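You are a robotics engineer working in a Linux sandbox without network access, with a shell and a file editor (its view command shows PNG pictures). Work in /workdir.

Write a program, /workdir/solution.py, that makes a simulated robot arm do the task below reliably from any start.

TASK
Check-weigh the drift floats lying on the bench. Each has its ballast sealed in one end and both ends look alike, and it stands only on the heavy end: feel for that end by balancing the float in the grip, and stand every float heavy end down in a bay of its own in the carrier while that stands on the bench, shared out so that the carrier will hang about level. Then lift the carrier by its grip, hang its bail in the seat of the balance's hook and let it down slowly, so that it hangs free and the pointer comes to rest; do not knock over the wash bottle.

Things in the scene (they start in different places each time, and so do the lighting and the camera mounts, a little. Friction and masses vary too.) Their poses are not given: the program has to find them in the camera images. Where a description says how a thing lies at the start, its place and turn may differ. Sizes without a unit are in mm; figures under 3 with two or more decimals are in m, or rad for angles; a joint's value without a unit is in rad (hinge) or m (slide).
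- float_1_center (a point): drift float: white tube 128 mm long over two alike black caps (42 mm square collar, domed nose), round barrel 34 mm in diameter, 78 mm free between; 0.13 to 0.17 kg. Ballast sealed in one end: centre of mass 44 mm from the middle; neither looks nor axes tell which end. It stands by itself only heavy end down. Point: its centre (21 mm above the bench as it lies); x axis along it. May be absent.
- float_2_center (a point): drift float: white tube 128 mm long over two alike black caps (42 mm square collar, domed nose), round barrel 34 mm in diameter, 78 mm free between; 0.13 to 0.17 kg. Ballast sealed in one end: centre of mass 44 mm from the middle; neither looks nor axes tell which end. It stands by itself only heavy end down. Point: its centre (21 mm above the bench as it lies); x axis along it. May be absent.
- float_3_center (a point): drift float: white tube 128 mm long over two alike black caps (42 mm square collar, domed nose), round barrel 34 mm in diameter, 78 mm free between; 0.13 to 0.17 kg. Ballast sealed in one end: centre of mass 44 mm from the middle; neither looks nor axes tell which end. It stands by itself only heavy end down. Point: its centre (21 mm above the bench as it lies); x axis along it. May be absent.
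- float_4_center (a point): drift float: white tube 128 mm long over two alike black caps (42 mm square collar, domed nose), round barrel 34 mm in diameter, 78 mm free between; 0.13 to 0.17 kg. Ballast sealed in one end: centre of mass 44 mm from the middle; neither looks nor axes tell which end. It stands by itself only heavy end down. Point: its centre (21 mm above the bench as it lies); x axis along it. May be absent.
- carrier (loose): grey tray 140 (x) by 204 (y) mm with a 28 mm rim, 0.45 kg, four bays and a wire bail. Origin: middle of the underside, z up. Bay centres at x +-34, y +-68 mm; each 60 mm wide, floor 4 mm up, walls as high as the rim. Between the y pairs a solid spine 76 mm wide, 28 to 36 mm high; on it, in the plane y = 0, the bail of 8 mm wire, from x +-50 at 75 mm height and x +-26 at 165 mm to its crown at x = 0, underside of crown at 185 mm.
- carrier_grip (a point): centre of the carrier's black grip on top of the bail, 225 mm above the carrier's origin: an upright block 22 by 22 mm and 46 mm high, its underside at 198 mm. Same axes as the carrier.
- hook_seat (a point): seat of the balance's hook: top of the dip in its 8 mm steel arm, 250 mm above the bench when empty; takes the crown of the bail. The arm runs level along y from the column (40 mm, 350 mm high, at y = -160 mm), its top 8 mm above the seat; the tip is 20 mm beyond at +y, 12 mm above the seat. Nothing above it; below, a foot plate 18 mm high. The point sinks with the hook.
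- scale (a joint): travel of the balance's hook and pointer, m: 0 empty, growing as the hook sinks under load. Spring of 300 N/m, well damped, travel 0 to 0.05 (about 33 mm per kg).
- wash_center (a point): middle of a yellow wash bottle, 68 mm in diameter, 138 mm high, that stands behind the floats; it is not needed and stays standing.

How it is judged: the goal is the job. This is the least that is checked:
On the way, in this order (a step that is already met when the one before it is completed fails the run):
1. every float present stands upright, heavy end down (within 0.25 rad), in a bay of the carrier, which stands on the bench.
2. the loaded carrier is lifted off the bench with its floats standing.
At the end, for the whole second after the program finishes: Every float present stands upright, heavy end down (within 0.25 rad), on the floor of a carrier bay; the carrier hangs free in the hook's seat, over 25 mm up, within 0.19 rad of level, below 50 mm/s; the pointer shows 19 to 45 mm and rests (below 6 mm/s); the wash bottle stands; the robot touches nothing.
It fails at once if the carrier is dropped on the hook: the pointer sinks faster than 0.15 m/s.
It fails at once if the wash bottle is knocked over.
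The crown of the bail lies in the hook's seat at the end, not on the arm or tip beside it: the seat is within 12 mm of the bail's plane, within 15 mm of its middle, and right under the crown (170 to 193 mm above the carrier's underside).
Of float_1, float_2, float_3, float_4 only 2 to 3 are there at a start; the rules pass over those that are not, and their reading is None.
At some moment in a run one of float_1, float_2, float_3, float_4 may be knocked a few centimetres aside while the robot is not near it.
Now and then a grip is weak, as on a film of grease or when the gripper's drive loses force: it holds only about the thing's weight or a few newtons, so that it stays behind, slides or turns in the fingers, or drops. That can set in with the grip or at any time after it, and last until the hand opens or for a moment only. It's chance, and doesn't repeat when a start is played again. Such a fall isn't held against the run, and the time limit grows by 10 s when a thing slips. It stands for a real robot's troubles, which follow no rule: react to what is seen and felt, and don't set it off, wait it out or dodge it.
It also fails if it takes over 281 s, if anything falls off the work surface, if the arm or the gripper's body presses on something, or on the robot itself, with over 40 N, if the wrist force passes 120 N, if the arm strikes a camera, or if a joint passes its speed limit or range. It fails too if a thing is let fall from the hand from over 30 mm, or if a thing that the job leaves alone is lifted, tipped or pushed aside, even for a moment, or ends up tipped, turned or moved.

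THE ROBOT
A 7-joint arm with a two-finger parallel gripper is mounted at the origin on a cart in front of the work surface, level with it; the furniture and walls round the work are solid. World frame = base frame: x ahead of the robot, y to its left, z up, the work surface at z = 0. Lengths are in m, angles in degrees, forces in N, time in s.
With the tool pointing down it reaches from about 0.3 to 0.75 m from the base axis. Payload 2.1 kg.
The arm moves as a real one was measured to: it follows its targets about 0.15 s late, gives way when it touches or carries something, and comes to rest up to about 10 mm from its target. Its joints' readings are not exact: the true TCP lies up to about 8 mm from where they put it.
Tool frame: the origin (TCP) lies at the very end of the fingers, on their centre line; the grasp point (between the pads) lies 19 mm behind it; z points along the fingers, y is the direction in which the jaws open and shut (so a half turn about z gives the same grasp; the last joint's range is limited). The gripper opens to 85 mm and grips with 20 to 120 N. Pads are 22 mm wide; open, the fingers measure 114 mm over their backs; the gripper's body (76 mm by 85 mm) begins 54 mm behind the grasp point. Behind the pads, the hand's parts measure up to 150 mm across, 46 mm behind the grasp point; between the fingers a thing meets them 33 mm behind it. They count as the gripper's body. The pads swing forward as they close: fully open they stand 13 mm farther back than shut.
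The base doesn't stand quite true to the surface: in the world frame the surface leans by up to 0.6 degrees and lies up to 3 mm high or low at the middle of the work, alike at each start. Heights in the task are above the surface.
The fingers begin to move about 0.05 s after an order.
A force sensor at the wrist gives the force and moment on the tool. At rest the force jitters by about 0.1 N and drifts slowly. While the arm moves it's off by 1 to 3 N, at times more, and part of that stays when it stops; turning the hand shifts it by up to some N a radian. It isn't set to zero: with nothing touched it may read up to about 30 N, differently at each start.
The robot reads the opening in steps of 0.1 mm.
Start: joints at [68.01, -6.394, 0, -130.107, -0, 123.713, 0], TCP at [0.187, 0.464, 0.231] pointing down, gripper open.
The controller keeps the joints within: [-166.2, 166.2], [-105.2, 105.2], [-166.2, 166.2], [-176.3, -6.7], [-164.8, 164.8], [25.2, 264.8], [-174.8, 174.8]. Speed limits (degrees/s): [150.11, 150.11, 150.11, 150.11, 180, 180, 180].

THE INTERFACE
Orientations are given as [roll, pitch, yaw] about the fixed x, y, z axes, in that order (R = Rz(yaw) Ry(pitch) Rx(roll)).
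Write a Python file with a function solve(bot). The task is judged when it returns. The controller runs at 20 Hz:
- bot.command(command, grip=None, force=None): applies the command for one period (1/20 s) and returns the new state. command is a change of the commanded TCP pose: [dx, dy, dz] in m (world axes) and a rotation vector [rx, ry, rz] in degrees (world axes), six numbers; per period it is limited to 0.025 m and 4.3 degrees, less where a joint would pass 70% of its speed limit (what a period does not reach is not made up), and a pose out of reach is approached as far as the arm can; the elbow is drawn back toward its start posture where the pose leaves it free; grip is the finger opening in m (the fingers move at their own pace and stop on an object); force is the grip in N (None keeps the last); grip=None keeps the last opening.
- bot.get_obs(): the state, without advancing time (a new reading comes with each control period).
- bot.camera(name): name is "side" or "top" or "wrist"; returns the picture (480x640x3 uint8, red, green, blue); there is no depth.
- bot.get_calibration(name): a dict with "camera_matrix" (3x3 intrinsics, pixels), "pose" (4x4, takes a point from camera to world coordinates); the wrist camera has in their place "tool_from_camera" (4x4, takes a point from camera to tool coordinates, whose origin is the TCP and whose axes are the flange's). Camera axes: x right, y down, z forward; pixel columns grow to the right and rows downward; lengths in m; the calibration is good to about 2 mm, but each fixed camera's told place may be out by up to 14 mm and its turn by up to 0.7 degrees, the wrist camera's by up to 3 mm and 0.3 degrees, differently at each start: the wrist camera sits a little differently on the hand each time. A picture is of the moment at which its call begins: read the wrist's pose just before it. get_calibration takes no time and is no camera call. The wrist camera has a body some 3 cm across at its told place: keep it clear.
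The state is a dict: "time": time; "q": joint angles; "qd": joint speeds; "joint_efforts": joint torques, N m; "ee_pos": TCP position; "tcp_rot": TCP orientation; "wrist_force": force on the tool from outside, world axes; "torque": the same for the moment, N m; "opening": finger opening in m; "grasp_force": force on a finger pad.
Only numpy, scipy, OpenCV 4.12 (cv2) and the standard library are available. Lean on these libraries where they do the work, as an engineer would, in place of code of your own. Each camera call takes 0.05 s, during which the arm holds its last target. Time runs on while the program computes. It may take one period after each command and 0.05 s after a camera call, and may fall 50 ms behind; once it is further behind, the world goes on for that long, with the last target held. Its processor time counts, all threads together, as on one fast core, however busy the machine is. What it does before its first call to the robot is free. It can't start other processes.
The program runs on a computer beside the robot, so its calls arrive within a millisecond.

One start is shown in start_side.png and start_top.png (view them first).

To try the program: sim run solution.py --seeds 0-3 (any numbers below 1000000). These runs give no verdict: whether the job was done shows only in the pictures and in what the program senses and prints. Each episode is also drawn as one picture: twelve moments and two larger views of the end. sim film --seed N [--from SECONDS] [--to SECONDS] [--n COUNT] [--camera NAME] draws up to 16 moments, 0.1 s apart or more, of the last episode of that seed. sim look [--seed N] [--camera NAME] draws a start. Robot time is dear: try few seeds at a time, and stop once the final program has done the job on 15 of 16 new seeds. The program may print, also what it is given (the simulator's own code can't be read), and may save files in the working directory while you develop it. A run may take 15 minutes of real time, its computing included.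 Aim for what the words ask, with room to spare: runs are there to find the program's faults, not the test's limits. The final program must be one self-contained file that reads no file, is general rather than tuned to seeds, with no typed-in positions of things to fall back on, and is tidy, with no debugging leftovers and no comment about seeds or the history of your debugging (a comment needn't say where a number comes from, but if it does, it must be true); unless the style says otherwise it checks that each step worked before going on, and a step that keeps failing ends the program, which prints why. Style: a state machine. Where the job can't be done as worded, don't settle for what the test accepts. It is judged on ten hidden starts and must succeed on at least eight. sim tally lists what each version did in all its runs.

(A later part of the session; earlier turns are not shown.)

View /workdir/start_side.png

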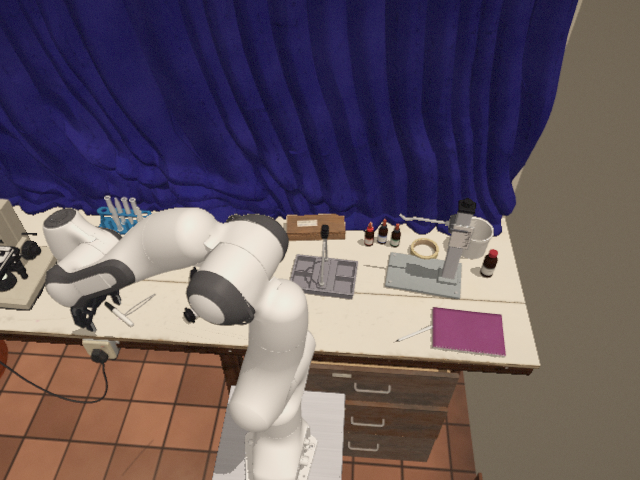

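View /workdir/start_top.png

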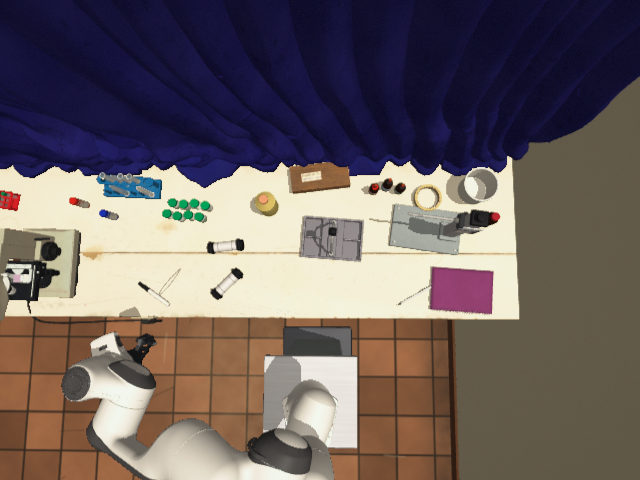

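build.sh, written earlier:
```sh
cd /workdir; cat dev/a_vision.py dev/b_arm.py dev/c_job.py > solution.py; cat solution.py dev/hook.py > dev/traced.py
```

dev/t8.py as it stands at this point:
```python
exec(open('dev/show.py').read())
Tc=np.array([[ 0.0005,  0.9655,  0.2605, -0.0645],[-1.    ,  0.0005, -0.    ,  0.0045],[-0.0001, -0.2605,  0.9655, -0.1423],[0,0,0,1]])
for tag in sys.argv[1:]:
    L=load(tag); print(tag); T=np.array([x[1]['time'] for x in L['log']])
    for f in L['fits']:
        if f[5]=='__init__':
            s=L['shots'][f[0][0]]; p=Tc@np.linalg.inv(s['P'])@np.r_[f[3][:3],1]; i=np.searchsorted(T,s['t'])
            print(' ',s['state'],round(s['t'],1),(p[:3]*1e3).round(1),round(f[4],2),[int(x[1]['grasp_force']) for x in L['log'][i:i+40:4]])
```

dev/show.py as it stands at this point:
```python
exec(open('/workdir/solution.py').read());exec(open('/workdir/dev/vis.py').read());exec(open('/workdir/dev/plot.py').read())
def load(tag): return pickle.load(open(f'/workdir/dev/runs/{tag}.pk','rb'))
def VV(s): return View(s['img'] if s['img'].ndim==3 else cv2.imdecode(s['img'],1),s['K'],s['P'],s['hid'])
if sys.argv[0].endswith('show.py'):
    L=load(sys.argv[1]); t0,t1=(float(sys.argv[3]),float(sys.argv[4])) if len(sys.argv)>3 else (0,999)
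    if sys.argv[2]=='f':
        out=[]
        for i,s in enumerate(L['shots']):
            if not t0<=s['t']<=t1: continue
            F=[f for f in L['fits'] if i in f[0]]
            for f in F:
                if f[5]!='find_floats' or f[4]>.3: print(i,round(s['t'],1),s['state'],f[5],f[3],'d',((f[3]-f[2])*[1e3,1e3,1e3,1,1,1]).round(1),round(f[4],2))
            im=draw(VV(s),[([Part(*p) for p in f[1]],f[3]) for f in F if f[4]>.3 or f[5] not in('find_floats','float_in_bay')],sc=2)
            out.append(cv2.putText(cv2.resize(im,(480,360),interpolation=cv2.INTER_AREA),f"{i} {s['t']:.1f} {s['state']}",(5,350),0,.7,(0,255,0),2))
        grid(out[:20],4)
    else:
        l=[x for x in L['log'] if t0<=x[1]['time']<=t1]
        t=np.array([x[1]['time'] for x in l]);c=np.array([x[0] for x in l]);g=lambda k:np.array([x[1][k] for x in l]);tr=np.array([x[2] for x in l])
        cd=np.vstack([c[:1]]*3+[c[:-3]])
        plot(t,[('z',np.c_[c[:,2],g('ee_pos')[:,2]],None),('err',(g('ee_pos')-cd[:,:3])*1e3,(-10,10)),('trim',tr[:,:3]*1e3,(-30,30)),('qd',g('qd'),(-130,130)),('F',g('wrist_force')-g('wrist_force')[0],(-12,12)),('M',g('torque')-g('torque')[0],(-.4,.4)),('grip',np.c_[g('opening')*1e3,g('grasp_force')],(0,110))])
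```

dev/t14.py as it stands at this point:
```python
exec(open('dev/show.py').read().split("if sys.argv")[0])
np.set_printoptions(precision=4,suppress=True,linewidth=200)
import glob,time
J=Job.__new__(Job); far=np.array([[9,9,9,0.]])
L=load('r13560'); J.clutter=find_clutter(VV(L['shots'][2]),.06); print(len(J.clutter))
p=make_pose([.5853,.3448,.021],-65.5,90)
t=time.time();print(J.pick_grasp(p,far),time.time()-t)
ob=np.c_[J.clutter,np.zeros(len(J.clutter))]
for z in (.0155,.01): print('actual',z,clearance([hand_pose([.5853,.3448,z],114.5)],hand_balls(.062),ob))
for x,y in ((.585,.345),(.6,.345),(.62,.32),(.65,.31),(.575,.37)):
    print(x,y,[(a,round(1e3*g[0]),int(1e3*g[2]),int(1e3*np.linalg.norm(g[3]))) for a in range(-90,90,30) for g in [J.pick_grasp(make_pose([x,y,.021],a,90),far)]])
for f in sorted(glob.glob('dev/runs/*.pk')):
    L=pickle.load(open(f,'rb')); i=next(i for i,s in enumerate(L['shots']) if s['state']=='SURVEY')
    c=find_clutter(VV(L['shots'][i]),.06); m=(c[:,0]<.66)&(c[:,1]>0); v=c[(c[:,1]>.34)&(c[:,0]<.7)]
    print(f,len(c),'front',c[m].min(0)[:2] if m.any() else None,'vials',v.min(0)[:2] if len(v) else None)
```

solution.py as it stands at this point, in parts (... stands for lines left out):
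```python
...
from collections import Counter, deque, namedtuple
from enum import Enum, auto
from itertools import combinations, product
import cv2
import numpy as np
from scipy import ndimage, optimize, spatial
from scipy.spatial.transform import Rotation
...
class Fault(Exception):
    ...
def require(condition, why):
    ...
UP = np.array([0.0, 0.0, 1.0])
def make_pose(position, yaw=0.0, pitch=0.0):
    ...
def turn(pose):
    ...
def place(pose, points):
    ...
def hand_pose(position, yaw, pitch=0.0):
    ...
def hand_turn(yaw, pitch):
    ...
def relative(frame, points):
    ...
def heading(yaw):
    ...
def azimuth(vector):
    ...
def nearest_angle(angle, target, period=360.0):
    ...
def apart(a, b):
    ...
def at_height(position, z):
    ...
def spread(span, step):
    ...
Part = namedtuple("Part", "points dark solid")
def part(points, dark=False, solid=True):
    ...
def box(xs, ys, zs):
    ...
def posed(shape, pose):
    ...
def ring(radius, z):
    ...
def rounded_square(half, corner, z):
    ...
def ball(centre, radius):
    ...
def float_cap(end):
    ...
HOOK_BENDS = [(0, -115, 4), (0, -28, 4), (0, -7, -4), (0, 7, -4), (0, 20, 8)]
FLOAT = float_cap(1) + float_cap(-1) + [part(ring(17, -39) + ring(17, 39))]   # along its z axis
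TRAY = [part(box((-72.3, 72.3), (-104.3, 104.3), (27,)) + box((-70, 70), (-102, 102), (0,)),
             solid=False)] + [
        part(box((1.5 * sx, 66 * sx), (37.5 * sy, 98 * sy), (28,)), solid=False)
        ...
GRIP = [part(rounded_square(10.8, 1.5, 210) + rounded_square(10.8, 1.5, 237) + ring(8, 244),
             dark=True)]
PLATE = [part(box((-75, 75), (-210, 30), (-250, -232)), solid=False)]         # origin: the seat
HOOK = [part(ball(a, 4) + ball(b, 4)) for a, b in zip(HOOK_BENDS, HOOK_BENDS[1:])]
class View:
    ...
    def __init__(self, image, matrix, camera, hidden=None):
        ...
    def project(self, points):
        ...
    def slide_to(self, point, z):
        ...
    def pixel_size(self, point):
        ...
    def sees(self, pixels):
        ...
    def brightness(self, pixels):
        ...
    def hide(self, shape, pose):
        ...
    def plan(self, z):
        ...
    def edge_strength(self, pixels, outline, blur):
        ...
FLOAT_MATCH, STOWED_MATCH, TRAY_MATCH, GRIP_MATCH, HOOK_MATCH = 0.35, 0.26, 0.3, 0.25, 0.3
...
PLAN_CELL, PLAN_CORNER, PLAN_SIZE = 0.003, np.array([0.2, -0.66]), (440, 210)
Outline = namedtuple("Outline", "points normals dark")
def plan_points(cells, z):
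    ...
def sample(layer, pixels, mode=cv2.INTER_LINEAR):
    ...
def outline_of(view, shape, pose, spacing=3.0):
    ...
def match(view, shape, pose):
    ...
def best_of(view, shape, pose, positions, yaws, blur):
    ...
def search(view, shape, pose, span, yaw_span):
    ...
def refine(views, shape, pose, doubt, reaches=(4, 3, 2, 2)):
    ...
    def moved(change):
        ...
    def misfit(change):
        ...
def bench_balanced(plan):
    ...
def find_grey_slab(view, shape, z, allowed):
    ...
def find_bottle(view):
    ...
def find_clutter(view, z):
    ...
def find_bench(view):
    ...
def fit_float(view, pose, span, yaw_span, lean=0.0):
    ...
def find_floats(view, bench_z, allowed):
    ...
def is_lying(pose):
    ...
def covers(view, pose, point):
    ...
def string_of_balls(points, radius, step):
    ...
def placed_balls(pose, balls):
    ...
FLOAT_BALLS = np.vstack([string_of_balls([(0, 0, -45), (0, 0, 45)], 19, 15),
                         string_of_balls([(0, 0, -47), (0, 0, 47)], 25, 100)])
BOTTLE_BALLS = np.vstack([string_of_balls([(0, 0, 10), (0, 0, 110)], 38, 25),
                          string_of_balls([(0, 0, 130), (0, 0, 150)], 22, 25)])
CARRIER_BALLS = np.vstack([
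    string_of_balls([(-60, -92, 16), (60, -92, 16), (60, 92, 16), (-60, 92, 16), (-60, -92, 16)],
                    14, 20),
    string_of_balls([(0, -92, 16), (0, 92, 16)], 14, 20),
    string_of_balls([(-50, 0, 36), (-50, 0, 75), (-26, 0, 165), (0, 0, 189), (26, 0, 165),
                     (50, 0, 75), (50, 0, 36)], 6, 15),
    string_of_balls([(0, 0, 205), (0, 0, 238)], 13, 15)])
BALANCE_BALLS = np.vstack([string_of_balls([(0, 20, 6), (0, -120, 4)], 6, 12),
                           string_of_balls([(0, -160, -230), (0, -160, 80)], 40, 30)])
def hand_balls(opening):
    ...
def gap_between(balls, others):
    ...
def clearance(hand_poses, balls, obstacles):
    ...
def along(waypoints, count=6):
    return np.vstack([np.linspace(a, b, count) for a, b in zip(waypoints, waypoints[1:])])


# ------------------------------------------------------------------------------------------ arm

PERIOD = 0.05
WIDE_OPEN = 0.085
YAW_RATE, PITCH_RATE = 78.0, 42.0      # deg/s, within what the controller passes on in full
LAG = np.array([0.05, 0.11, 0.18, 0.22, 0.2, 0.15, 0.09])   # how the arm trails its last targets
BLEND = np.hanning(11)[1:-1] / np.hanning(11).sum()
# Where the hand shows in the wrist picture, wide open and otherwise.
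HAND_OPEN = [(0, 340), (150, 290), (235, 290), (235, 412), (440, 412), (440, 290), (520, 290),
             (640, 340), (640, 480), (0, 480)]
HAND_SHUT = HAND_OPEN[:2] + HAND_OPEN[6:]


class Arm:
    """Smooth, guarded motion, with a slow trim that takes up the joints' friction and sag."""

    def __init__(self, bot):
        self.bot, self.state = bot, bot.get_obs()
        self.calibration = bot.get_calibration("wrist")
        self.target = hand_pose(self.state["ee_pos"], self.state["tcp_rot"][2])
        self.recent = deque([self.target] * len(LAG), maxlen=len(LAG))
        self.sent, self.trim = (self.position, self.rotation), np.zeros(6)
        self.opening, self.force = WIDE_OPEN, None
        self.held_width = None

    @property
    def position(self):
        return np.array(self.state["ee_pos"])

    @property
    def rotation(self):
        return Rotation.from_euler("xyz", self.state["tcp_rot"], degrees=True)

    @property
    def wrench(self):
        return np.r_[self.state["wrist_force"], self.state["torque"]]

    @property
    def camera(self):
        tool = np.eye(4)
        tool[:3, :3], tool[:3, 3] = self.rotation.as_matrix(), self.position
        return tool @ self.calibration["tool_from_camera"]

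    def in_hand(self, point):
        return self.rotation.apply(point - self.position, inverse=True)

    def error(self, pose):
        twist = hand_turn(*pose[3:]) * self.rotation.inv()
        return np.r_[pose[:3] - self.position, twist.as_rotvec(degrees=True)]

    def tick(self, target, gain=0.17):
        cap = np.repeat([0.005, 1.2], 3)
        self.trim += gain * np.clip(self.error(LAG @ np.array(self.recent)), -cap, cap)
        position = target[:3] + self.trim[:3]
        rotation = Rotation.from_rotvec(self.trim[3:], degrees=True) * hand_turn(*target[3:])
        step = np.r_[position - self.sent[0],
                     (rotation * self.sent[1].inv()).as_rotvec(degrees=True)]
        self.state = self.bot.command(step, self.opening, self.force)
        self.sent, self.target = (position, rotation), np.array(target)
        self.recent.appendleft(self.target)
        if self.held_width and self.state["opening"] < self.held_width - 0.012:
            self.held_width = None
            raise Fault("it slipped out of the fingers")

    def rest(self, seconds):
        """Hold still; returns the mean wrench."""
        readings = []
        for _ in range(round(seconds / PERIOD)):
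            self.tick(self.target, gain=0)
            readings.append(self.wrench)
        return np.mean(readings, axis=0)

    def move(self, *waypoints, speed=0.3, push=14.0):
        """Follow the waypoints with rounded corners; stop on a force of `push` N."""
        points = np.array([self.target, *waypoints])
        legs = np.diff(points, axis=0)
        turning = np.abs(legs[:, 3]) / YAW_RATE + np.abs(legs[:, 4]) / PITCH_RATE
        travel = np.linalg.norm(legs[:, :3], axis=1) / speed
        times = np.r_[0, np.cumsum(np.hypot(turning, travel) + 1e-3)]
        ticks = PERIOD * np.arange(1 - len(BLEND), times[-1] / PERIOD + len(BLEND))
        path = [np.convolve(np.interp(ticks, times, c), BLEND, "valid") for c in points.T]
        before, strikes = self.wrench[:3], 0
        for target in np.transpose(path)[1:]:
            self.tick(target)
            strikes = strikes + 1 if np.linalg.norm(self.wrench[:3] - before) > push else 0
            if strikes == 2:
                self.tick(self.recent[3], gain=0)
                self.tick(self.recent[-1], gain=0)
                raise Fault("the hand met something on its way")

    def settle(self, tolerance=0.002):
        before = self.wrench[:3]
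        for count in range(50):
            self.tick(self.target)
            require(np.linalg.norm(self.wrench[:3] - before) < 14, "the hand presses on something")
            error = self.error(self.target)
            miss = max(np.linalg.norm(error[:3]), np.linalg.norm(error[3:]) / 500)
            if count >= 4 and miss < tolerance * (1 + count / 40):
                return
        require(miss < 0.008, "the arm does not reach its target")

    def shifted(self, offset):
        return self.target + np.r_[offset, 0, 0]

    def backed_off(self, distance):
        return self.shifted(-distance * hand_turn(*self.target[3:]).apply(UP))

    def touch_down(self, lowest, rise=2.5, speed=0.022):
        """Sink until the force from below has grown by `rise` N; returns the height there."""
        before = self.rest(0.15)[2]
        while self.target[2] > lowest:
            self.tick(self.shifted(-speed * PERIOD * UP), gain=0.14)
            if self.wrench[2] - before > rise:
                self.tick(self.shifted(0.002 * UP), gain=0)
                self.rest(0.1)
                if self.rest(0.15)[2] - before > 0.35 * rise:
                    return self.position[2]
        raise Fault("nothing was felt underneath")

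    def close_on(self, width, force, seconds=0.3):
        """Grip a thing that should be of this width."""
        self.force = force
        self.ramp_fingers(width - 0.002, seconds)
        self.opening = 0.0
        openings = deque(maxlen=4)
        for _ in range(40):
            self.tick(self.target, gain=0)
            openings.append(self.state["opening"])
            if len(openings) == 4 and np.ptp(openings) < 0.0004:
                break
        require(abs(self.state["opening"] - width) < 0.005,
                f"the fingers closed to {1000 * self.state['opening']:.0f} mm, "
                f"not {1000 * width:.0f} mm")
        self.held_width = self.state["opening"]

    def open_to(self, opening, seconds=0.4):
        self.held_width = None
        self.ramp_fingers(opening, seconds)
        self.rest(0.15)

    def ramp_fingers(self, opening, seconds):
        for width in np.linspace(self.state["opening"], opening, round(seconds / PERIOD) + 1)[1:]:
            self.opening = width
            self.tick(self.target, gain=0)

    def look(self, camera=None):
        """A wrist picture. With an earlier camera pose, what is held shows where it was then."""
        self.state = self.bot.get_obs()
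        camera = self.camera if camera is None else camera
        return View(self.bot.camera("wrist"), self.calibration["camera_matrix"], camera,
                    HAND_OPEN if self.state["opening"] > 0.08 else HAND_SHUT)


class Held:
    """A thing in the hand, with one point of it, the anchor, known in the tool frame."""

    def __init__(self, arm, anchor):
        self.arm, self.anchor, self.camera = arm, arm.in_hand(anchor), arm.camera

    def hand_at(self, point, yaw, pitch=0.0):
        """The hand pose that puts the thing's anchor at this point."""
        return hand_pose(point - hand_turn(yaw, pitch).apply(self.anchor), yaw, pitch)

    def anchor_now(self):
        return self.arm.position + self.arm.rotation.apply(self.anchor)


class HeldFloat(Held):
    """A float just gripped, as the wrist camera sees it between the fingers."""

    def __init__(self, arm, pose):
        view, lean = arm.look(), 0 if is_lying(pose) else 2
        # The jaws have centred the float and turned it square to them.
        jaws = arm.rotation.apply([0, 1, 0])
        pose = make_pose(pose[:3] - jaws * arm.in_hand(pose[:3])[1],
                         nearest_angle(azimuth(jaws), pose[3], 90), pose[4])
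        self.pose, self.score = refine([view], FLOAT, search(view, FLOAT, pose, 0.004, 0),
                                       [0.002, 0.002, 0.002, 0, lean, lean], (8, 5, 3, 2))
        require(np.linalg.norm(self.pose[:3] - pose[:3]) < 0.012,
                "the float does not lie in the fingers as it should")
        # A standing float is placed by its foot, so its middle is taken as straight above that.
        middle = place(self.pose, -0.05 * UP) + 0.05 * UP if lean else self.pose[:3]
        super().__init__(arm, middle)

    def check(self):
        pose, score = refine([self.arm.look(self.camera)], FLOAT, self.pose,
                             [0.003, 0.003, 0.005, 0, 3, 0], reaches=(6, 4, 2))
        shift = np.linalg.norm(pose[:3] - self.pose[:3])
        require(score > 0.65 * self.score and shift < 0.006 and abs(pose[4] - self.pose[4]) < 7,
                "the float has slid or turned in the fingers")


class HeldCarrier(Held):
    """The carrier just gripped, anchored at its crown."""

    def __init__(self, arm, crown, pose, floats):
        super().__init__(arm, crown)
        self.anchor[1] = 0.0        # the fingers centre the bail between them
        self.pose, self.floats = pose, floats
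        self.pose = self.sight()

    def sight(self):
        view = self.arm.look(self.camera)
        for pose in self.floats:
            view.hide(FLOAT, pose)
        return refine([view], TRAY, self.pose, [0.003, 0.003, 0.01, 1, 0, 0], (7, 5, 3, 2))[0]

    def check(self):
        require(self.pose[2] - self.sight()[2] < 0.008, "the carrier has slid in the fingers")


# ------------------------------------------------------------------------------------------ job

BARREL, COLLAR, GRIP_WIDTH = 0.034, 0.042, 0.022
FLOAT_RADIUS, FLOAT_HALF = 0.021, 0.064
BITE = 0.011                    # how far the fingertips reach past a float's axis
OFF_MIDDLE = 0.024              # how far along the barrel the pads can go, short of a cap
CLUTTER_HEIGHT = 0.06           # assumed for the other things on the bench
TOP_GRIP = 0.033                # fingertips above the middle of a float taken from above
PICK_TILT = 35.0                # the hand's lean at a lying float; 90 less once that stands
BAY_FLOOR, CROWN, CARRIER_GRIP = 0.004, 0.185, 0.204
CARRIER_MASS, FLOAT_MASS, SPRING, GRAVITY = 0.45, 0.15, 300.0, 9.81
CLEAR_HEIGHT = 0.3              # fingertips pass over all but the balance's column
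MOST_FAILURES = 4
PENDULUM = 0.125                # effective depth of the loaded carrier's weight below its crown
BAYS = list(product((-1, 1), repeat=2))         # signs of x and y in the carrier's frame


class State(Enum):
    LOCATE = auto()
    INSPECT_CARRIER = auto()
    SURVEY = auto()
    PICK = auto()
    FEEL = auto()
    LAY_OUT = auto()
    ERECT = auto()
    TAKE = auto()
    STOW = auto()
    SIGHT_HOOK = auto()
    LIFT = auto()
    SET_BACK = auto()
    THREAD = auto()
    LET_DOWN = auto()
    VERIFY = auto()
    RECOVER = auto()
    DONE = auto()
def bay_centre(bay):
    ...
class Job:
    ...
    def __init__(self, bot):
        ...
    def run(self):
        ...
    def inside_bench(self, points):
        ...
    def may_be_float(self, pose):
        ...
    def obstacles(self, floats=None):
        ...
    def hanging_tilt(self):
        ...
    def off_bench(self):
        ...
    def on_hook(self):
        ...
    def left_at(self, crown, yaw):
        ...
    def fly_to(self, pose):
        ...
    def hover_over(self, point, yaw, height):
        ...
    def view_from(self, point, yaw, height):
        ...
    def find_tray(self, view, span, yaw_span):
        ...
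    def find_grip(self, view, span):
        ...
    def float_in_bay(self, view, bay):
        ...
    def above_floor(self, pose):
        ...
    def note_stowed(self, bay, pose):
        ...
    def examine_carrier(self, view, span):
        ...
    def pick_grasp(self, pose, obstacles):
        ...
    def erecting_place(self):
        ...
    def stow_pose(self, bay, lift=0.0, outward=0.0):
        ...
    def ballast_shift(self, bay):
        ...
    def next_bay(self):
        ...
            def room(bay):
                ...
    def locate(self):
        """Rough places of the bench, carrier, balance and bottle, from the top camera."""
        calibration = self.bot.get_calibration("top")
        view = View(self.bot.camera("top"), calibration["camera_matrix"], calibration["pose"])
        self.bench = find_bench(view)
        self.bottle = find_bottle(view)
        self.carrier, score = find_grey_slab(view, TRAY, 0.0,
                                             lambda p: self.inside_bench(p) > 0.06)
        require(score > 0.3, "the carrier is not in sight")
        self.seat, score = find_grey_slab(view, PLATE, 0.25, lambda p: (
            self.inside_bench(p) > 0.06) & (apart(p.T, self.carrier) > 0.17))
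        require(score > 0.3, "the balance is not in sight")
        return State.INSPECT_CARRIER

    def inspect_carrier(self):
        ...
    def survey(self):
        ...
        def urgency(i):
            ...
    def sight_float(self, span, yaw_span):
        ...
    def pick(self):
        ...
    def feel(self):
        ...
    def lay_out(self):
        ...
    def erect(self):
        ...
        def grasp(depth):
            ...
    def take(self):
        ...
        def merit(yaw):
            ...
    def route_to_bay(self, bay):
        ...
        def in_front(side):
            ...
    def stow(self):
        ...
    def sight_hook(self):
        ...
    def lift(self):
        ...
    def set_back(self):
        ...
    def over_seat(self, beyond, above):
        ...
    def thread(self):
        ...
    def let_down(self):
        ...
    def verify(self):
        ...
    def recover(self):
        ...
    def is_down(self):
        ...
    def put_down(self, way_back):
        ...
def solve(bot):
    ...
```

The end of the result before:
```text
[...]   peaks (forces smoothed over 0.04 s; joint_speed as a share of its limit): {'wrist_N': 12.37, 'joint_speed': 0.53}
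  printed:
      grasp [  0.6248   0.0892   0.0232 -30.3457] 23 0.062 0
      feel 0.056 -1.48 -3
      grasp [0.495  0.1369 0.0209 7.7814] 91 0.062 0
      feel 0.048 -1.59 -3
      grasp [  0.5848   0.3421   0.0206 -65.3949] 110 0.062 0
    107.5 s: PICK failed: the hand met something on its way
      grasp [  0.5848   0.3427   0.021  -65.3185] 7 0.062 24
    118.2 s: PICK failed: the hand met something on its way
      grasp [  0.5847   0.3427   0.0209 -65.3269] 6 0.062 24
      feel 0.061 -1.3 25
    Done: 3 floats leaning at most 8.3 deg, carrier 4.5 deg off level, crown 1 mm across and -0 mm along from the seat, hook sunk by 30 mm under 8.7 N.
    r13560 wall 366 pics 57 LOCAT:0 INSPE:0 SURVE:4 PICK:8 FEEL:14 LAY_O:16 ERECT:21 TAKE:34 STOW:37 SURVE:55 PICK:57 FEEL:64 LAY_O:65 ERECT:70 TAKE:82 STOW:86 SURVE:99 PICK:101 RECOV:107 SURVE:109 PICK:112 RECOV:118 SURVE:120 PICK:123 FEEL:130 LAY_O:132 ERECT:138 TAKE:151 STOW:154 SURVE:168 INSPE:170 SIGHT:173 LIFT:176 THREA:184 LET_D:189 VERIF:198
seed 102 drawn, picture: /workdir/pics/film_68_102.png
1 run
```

```bash
cd /workdir && python3 - <<'E'
exec(open('dev/ed.py').read())
edit('dev/b_arm.py',("abs(pose[4] - self.pose[4]) < 5","abs(pose[4] - self.pose[4]) < 7"))
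E
sh dev/build.sh; awk 'length>100' solution.py; python3 - <<'E'
import ast,re,collections
s=open('solution.py').read(); t=ast.parse(s)
names={n.name for n in ast.walk(t) if isinstance(n,(ast.FunctionDef,ast.ClassDef))}|{n.id for n in ast.walk(t) if isinstance(n,ast.Name) and isinstance(n.ctx,ast.Store)}
print([n for n in names if len(re.findall(r'\b'+n+r'\b',s))<2])
E
md5sum solution.py; sim run solution.py --seeds 300-307
```

```text
['thread', 'set_back', 'erect', 'lay_out', 'inspect_carrier', 'feel', 'let_down', 'sight_hook', 'stow', 'solve', 'recover', 'verify', 'pick', 'locate']
c1b08bdf1c6c5231e3a10331f152c35f  solution.py
seed 300: ran (129.48 s, 2.18 s of it while the program computed)
  peaks (forces smoothed over 0.04 s; joint_speed as a share of its limit): {'wrist_N': 8.23, 'joint_speed': 0.54}
  printed:
    Done: 2 floats leaning at most 2.3 deg, carrier 1.7 deg off level, crown 0 mm across and -1 mm along from the seat, hook sunk by 27 mm under 7.6 N.
seed 301: ran (151.07 s, 3.37 s of it while the program computed)
  peaks (forces smoothed over 0.04 s; joint_speed as a share of its limit): {'wrist_N': 7.8, 'joint_speed': 0.51}
  printed:
    48.1 s: STOW failed: the float is not seen standing in its bay
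    68.3 s: ERECT failed: the float is not where it should be
    112.7 s: STOW failed: the float is not seen standing in its bay
    Done: 2 floats leaning at most 2.0 deg, carrier 1.4 deg off level, crown -1 mm across and -2 mm along from the seat, hook sunk by 18 mm under 7.4 N.
seed 302: ran (175.67 s, 2.88 s of it while the program computed)
  peaks (forces smoothed over 0.04 s; joint_speed as a share of its limit): {'wrist_N': 9.63, 'joint_speed': 0.63}
  printed:
    Done: 3 floats leaning at most 8.3 deg, carrier 4.6 deg off level, crown 2 mm across and -2 mm along from the seat, hook sunk by 35 mm under 9.1 N.
seed 303: ran (127.06 s, 3.46 s of it while the program computed)
  peaks (forces smoothed over 0.04 s; joint_speed as a share of its limit): {'wrist_N': 8.04, 'joint_speed': 0.52}
  printed:
    Done: 2 floats leaning at most 1.0 deg, carrier 1.1 deg off level, crown 1 mm across and -0 mm along from the seat, hook sunk by 25 mm under 7.6 N.
seed 304: ran (129.43 s, 2.83 s of it while the program computed)
  peaks (forces smoothed over 0.04 s; joint_speed as a share of its limit): {'wrist_N': 8.03, 'joint_speed': 0.59}
  printed:
    Done: 2 floats leaning at most 1.6 deg, carrier 0.9 deg off level, crown 1 mm across and -1 mm along from the seat, hook sunk by 25 mm under 7.6 N.
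seed 305: ran (187.0 s, 3.75 s of it while the program computed)
  peaks (forces smoothed over 0.04 s; joint_speed as a share of its limit): {'wrist_N': 9.3, 'joint_speed': 0.57}
  printed:
    153.9 s: SURVEY failed: a float is missing
    Done: 3 floats leaning at most 9.7 deg, carrier 3.1 deg off level, crown 1 mm across and 2 mm along from the seat, hook sunk by 31 mm under 8.8 N.
seed 306: ran (184.87 s, 3.82 s of it while the program computed)
  peaks (forces smoothed over 0.04 s; joint_speed as a share of its limit): {'wrist_N': 9.46, 'joint_speed': 0.68}
  printed:
    177.8 s: VERIFY failed: the carrier or a float is still swinging
    Done: 3 floats leaning at most 6.0 deg, carrier 3.5 deg off level, crown 1 mm across and -0 mm along from the seat, hook sunk by 30 mm under 9.0 N.
seed 307: ran (149.39 s, 3.49 s of it while the program computed)
  peaks (forces smoothed over 0.04 s; joint_speed as a share of its limit): {'wrist_N': 8.03, 'joint_speed': 0.51}
  printed:
    21.7 s: ERECT failed: the float is not where it should be
    47.6 s: ERECT failed: the float has slid or turned in the fingers
    Done: 2 floats leaning at most 1.5 deg, carrier 0.4 deg off level, crown 0 mm across and -1 mm along from the seat, hook sunk by 27 mm under 7.6 N.
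seed 300 drawn, picture: /workdir/pics/film_76_300.png
seed 301 drawn, picture: /workdir/pics/film_76_301.png
seed 302 drawn, picture: /workdir/pics/film_76_302.png
seed 303 drawn, picture: /workdir/pics/film_76_303.png
seed 304 drawn, picture: /workdir/pics/film_76_304.png
seed 305 drawn, picture: /workdir/pics/film_76_305.png
seed 306 drawn, picture: /workdir/pics/film_76_306.png
seed 307 drawn, picture: /workdir/pics/film_76_307.png
8 run
```

View /workdir/pics/film_76_301.png

```bash
cd /workdir && sim run dev/traced.py --seeds 301,305,306,307 | grep -v "grasp\|peaks\|drawn"
```

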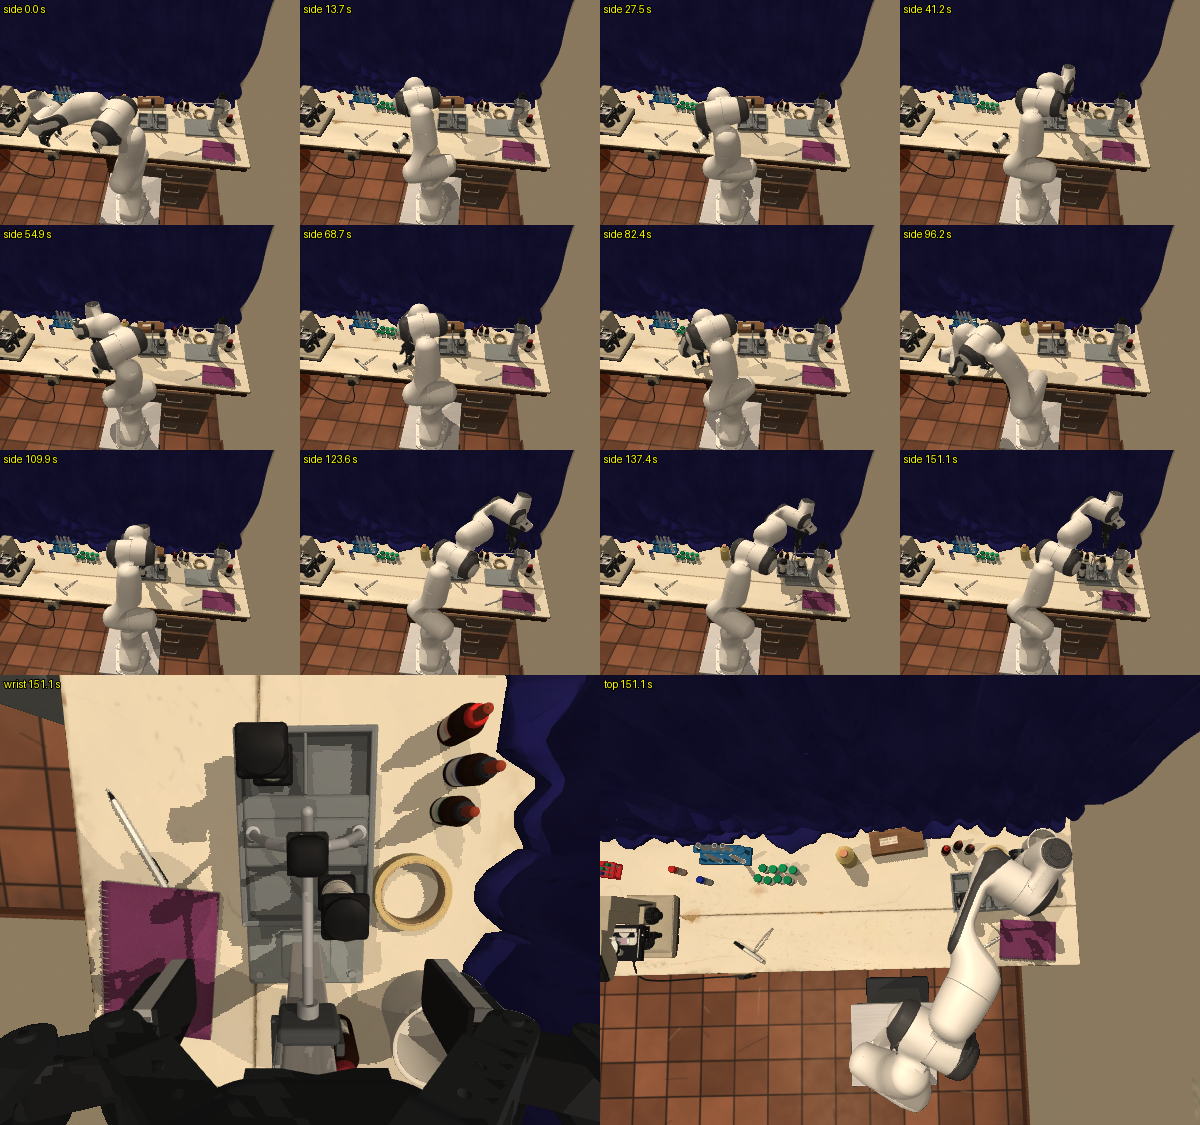

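```text
seed 301: ran (162.32 s, 4.88 s of it while the program computed)
  printed:
      feel -0.066 -1.39 -2
    26.6 s: ERECT failed: it slipped out of the fingers
      feel 0.067 -1.39 -3
    77.7 s: STOW failed: the float is not seen standing in its bay
      feel -0.057 -1.44 -3
    123.7 s: STOW failed: the float is not seen standing in its bay
    Done: 2 floats leaning at most 2.2 deg, carrier 0.9 deg off level, crown -1 mm across and -1 mm along from the seat, hook sunk by 22 mm under 7.4 N.
    r17932 wall 273 pics 52 LOCAT:0 INSPE:0 SURVE:4 PICK:7 FEEL:13 LAY_O:15 ERECT:21 RECOV:27 SURVE:29 PICK:37 FEEL:44 LAY_O:46 ERECT:50 TAKE:62 STOW:65 RECOV:78 INSPE:79 SURVE:81 PICK:83 FEEL:89 LAY_O:91 ERECT:96 TAKE:109 STOW:112 RECOV:124 INSPE:125 SURVE:127 INSPE:129 SIGHT:131 LIFT:134 THREA:143 LET_D:148 VERIF:156
seed 305: ran (177.61 s, 2.56 s of it while the program computed)
  printed:
      feel 0.051 -1.52 -3
      feel -0.076 -1.73 -2
      feel 0.062 -1.5 -3
    Done: 3 floats leaning at most 9.5 deg, carrier 5.5 deg off level, crown 1 mm across and -1 mm along from the seat, hook sunk by 31 mm under 8.9 N.
    r71930 wall 356 pics 53 LOCAT:0 INSPE:0 SURVE:4 PICK:7 FEEL:14 LAY_O:15 ERECT:21 TAKE:33 STOW:36 SURVE:51 PICK:53 FEEL:59 LAY_O:61 ERECT:66 TAKE:78 STOW:82 SURVE:97 PICK:100 FEEL:106 LAY_O:108 ERECT:112 TAKE:125 STOW:128 SURVE:142 INSPE:144 SIGHT:147 LIFT:150 THREA:158 LET_D:162 VERIF:171
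seed 306: ran (196.63 s, 4.58 s of it while the program computed)
  printed:
      feel 0.074 -1.95 -3
    17.9 s: LAY_OUT failed: the float has slid or turned in the fingers
      feel -0.077 -1.65 2
      feel -0.058 -1.46 -3
      feel -0.059 -1.59 -2
    Done: 3 floats leaning at most 6.6 deg, carrier 3.8 deg off level, crown 1 mm across and -1 mm along from the seat, hook sunk by 30 mm under 9.0 N.
    r09990 wall 375 pics 59 LOCAT:0 INSPE:0 SURVE:4 PICK:8 FEEL:15 LAY_O:16 RECOV:18 SURVE:23 PICK:28 FEEL:35 LAY_O:37 ERECT:40 TAKE:52 STOW:55 SURVE:68 PICK:71 FEEL:77 LAY_O:79 ERECT:84 TAKE:96 STOW:100 SURVE:115 PICK:118 FEEL:124 LAY_O:126 ERECT:130 TAKE:143 STOW:146 SURVE:161 INSPE:163 SIGHT:166 LIFT:169 THREA:177 LET_D:181 VERIF:190
seed 307: ran (124.72 s, 2.58 s of it while the program computed)
  printed:
      feel -0.091 -1.76 -1
      feel 0.053 -1.51 -3
    Done: 2 floats leaning at most 1.6 deg, carrier 0.2 deg off level, crown 0 mm across and -1 mm along from the seat, hook sunk by 26 mm under 7.6 N.
    r12386 wall 206 pics 40 LOCAT:0 INSPE:0 SURVE:4 PICK:7 FEEL:14 LAY_O:15 ERECT:20 TAKE:32 STOW:36 SURVE:47 PICK:49 FEEL:56 LAY_O:57 ERECT:62 TAKE:75 STOW:78 SURVE:88 INSPE:91 SIGHT:93 LIFT:96 THREA:105 LET_D:110 VERIF:119
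4 run
```

```bash
cd /workdir && python3 - <<'E'
exec(open('dev/show.py').read().split("if sys.argv")[0])
np.set_printoptions(precision=4,suppress=True,linewidth=200)
import glob
out=[]
for fn in sorted(glob.glob('dev/runs/*.pk')):
    L=pickle.load(open(fn,'rb')); r=[]
    for f in L['fits']:
        s=L['shots'][f[0][0]]
        if (s['state']=='STOW' or s['state'] in('VERIFY','INSPECT_CARRIER') and fn[-8:-3] in('17932','71930')) and f[5] in('fit_float','float_in_bay'):
            v=VV(s); pose=f[3]; o=outline_of(v,FLOAT,pose)
            px=v.project(place(pose,o.points[o.dark])); n=o.normals[o.dark]
            ins=v.brightness(px-0.008/v.pixel_size(pose[:3])*n); c=np.mean(ins<.8*v.brightness(px+3*n))
            r.append(f"{s['state'][0]}{f[4]:.2f}/{c:.2f}/{1e3*(f[3][2]-f[2][2]):.0f}")
            if '17932' in fn and s['state']=='STOW':
                print(f[2],f[3]); out+= [v.image[...,::-1],cv2.resize(draw(v,[(FLOAT,pose)],sc=2),(640,480),interpolation=cv2.INTER_AREA)]
    print(fn[-9:],*r)
cv2.imwrite('dev/m.png',np.vstack([np.hstack(out[:2]),np.hstack(out[2:4])]))
E
```

View /workdir/dev/m.png

```text
r06810.pk S0.71/0.90/1 S0.72/0.78/2
r09990.pk S0.72/0.89/-0 S0.73/0.78/1 S0.72/0.78/0
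r12386.pk S0.69/0.81/-0 S0.71/0.80/2
r13560.pk S0.67/0.81/0 S0.73/0.76/2 S0.70/0.78/1
[ 0.6204 -0.1287  0.0702  2.0438  0.      0.    ] [ 0.621  -0.1291  0.0709  1.3859 -1.003  -1.1131]
[0.5455 0.0005 0.0691 0.4428 0.     0.    ] [ 0.5456  0.0008  0.0698  1.2956 -0.742  -0.7387]
r17932.pk S0.42/0.52/1 I0.20/0.23/-0 I0.26/0.51/0 I0.50/0.55/-0 I0.20/0.42/0 S0.44/0.45/1 I0.19/0.23/0 I0.56/0.78/-1 I0.50/0.58/-0 I0.21/0.41/0 I0.15/0.12/0 I0.43/0.87/-0 I0.49/0.58/1 I0.24/0.49/0 V0.19/0.32/-0 V0.51/0.88/1 V0.50/0.63/5 V0.22/0.51/0
r20078.pk S0.59/0.88/-1 S0.65/0.78/0
r31194.pk S0.58/0.95/1 S0.61/0.90/1 S0.59/0.80/0
r32760.pk S0.64/0.83/-0 S0.65/0.89/1
r34911.pk S0.70/0.86/-0 S0.74/0.78/0 S0.72/0.85/-0
r41474.pk S0.60/0.93/-0 S0.63/0.86/-0 S0.63/0.79/0
r54821.pk S0.70/0.82/-0 S0.69/0.79/-0 S0.68/0.83/-0
r68605.pk S0.72/0.85/0 S0.74/0.86/1
r70706.pk S0.55/0.80/1 S0.58/0.78/1
r71930.pk S0.59/0.87/-0 S0.65/0.81/-0 S0.65/0.84/1 I0.58/0.81/-1 I0.52/0.99/-0 I0.26/0.21/0 I0.54/0.99/-0 V0.44/0.96/1 V0.62/0.88/1 V0.33/0.28/0 V0.66/0.83/-1
r73497.pk S0.68/0.94/0 S0.73/0.78/1 S0.72/0.76/-0
r75222.pk S0.60/0.84/-0 S0.59/0.91/2
r80219.pk S0.63/0.85/0 S0.67/0.79/1 S0.67/0.81/-0
r81131.pk S0.69/0.84/-0 S0.75/0.84/0
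r82444.pk S0.64/0.82/-3 S0.71/0.74/1 S0.69/0.72/1
r88856.pk S0.71/0.86/0 S0.72/0.89/-0
r90107.pk S0.54/0.84/-0 S0.60/0.77/1 S0.61/0.80/0
r99922.pk S0.72/0.87/-0 S0.72/0.77/0 S0.71/0.78/1
```

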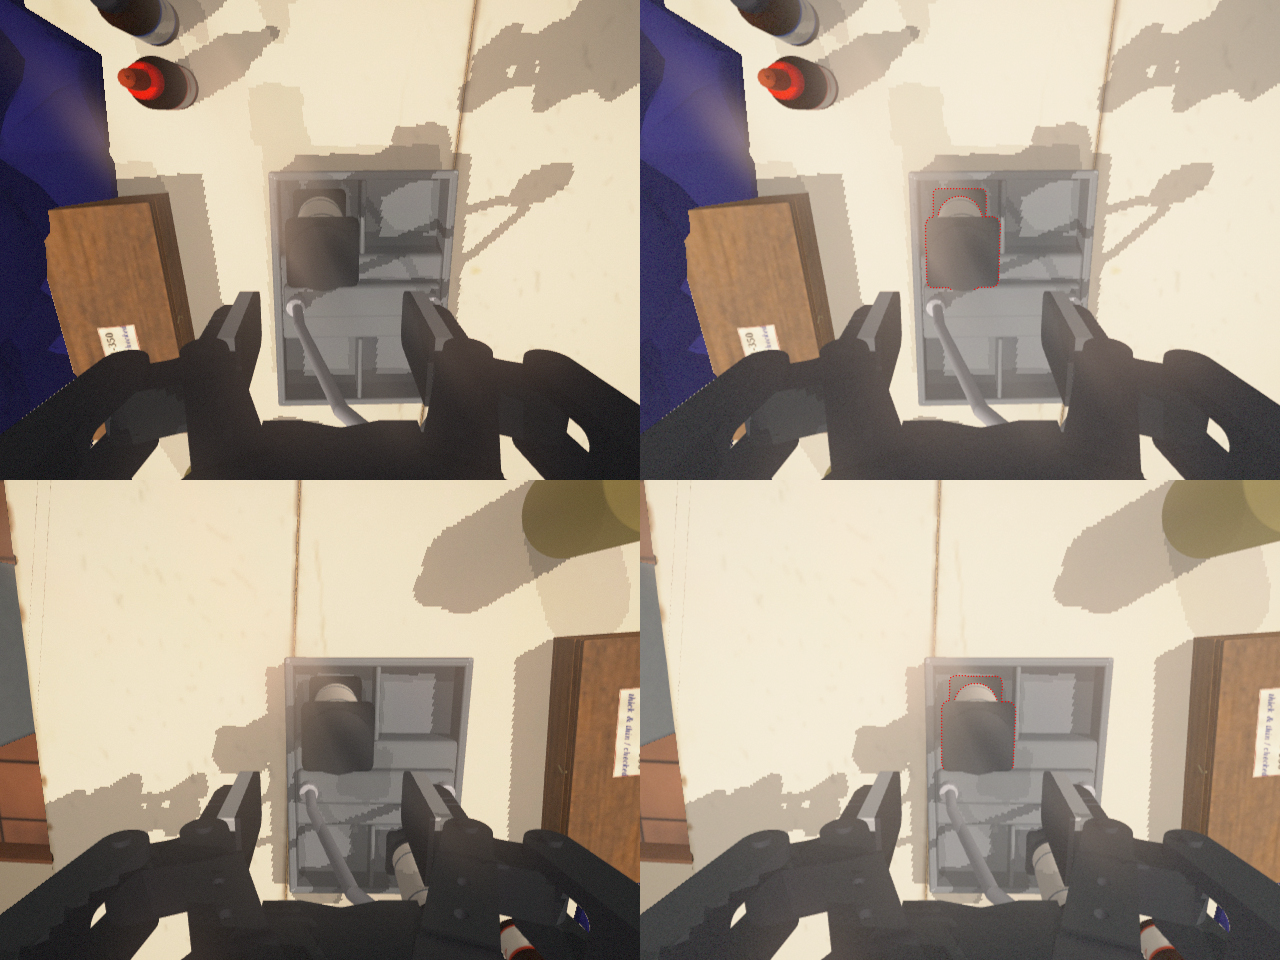

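```bash
cd /workdir && python3 - <<'E'
exec(open('dev/show.py').read().split("if sys.argv")[0])
np.set_printoptions(precision=2,suppress=True,linewidth=200)
import glob
R=[]
for fn in sorted(glob.glob('dev/runs/*.pk')):
    L=pickle.load(open(fn,'rb'))
    for f in L['fits']:
        s=L['shots'][f[0][0]]
        if f[5] in('fit_float','float_in_bay') and s['state'] in('STOW','VERIFY','INSPECT_CARRIER','SURVEY') and f[4]>.2:
            v=VV(s); pose=f[3]; o=outline_of(v,FLOAT,pose)
            if not o.dark.any(): continue
            px=v.project(place(pose,o.points[o.dark])); n=o.normals[o.dark]
            a=v.brightness(px-0.008/v.pixel_size(pose[:3])*n); b=v.brightness(px+3*n)
            R.append((s['state']=='SURVEY',fn[-8:-3],f[0][0],pose[:3].round(3),f[4],*[f[4]*np.mean(a<k*b) for k in (.8,.85,.9,.95)]))
pickle.dump(R,open('/tmp/R.pk','wb'))
for sv in (0,1):
    print('survey' if sv else 'bay')
    for r in sorted(R,key=lambda r:r[7]):
        if r[0]==sv and (.2 if not sv else .25)<r[7]<(.40 if not sv else .45): print(r[1:4],np.array(r[4:]))
E
```

View /workdir/pics/film_76_305.png

```text
bay
('06810', 50, array([ 0.51, -0.36,  0.1 ])) [0.33 0.19 0.2  0.2  0.21]
('70706', 14, array([ 0.67, -0.07,  0.07])) [0.33 0.15 0.16 0.24 0.24]
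('06810', 43, array([ 0.57, -0.2 ,  0.07])) [0.41 0.27 0.28 0.29 0.3 ]
('06810', 45, array([ 0.54, -0.2 ,  0.09])) [0.4  0.32 0.32 0.32 0.32]
('17932', 25, array([ 0.62, -0.13,  0.07])) [0.42 0.22 0.28 0.33 0.34]
('17932', 39, array([0.55, 0.  , 0.07])) [0.44 0.2  0.31 0.35 0.35]
('31194', 47, array([ 0.53, -0.27,  0.1 ])) [0.47 0.34 0.35 0.35 0.37]
('17932', 49, array([ 0.6 , -0.41,  0.11])) [0.5  0.32 0.34 0.36 0.38]
('17932', 26, array([ 0.62, -0.14,  0.07])) [0.5  0.27 0.32 0.36 0.39]
('17932', 42, array([ 0.62, -0.14,  0.07])) [0.49 0.28 0.32 0.36 0.4 ]
('17932', 40, array([ 0.62, -0.14,  0.07])) [0.5  0.29 0.31 0.37 0.39]
survey
('17932', 12, array([ 0.74, -0.29,  0.02])) [0.28 0.23 0.25 0.25 0.27]
('54821', 39, array([ 0.76, -0.13,  0.07])) [0.35 0.24 0.24 0.25 0.28]
('68605', 45, array([ 0.75, -0.27,  0.02])) [0.32 0.24 0.24 0.25 0.25]
('32760', 69, array([ 0.5 , -0.14,  0.03])) [0.36 0.25 0.25 0.25 0.26]
('32760', 74, array([ 0.5 , -0.14,  0.03])) [0.36 0.25 0.25 0.25 0.25]
('68605', 41, array([ 0.6 , -0.21,  0.1 ])) [0.42 0.26 0.26 0.26 0.26]
('32760', 79, array([ 0.5 , -0.14,  0.03])) [0.37 0.25 0.26 0.26 0.26]
('32760', 87, array([ 0.75, -0.27, -0.01])) [0.34 0.26 0.26 0.26 0.26]
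('68605', 50, array([ 0.76, -0.19,  0.01])) [0.31 0.22 0.25 0.26 0.26]
('32760', 49, array([ 0.57, -0.13,  0.02])) [0.41 0.22 0.24 0.26 0.29]
('68605', 55, array([ 0.77, -0.19, -0.  ])) [0.32 0.26 0.26 0.26 0.28]
('88856', 2, array([ 0.67,  0.43, -0.01])) [0.36 0.23 0.26 0.27 0.28]
('68605', 55, array([ 0.77, -0.19, -0.  ])) [0.32 0.26 0.27 0.27 0.29]
('80219', 16, array([ 0.61, -0.18,  0.03])) [0.36 0.24 0.27 0.28 0.3 ]
('32760', 57, array([ 0.57, -0.13,  0.04])) [0.42 0.28 0.28 0.29 0.32]
('32760', 39, array([ 0.58, -0.15,  0.02])) [0.42 0.27 0.28 0.29 0.3 ]
('06810', 39, array([0.67, 0.42, 0.  ])) [0.36 0.26 0.28 0.3  0.3 ]
('68605', 41, array([ 0.74, -0.27,  0.02])) [0.34 0.3  0.3  0.3  0.31]
('32760', 55, array([ 0.58, -0.14,  0.02])) [0.43 0.29 0.3  0.31 0.31]
('68605', 40, array([ 0.76, -0.27,  0.02])) [0.37 0.3  0.3  0.31 0.31]
('06810', 2, array([0.52, 0.12, 0.02])) [0.32 0.31 0.31 0.31 0.32]
('06810', 2, array([ 0.68,  0.43, -0.01])) [0.39 0.28 0.29 0.31 0.32]
('68605', 46, array([ 0.74, -0.27,  0.02])) [0.36 0.32 0.32 0.32 0.32]
('32760', 64, array([ 0.57, -0.13,  0.04])) [0.45 0.3  0.32 0.33 0.38]
('06810', 44, array([ 0.53, -0.12,  0.04])) [0.43 0.31 0.32 0.33 0.34]
('32760', 62, array([ 0.57, -0.14,  0.03])) [0.44 0.33 0.34 0.34 0.35]
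('32760', 38, array([ 0.57, -0.14,  0.03])) [0.44 0.32 0.33 0.34 0.35]
('06810', 38, array([ 0.53, -0.12,  0.04])) [0.44 0.32 0.32 0.35 0.36]
('32760', 46, array([ 0.57, -0.14,  0.04])) [0.47 0.35 0.37 0.38 0.39]
('32760', 93, array([ 0.73, -0.28,  0.03])) [0.42 0.36 0.38 0.41 0.41]
('32760', 57, array([ 0.73, -0.28,  0.03])) [0.42 0.39 0.4  0.42 0.42]
('17932', 2, array([0.57, 0.2 , 0.02])) [0.44 0.43 0.43 0.43 0.43]
('32760', 81, array([ 0.73, -0.28,  0.03])) [0.43 0.37 0.4  0.43 0.43]
('17932', 11, array([0.38, 0.27, 0.02])) [0.45 0.45 0.45 0.45 0.45]
('17932', 27, array([0.38, 0.27, 0.02])) [0.45 0.45 0.45 0.45 0.45]
```

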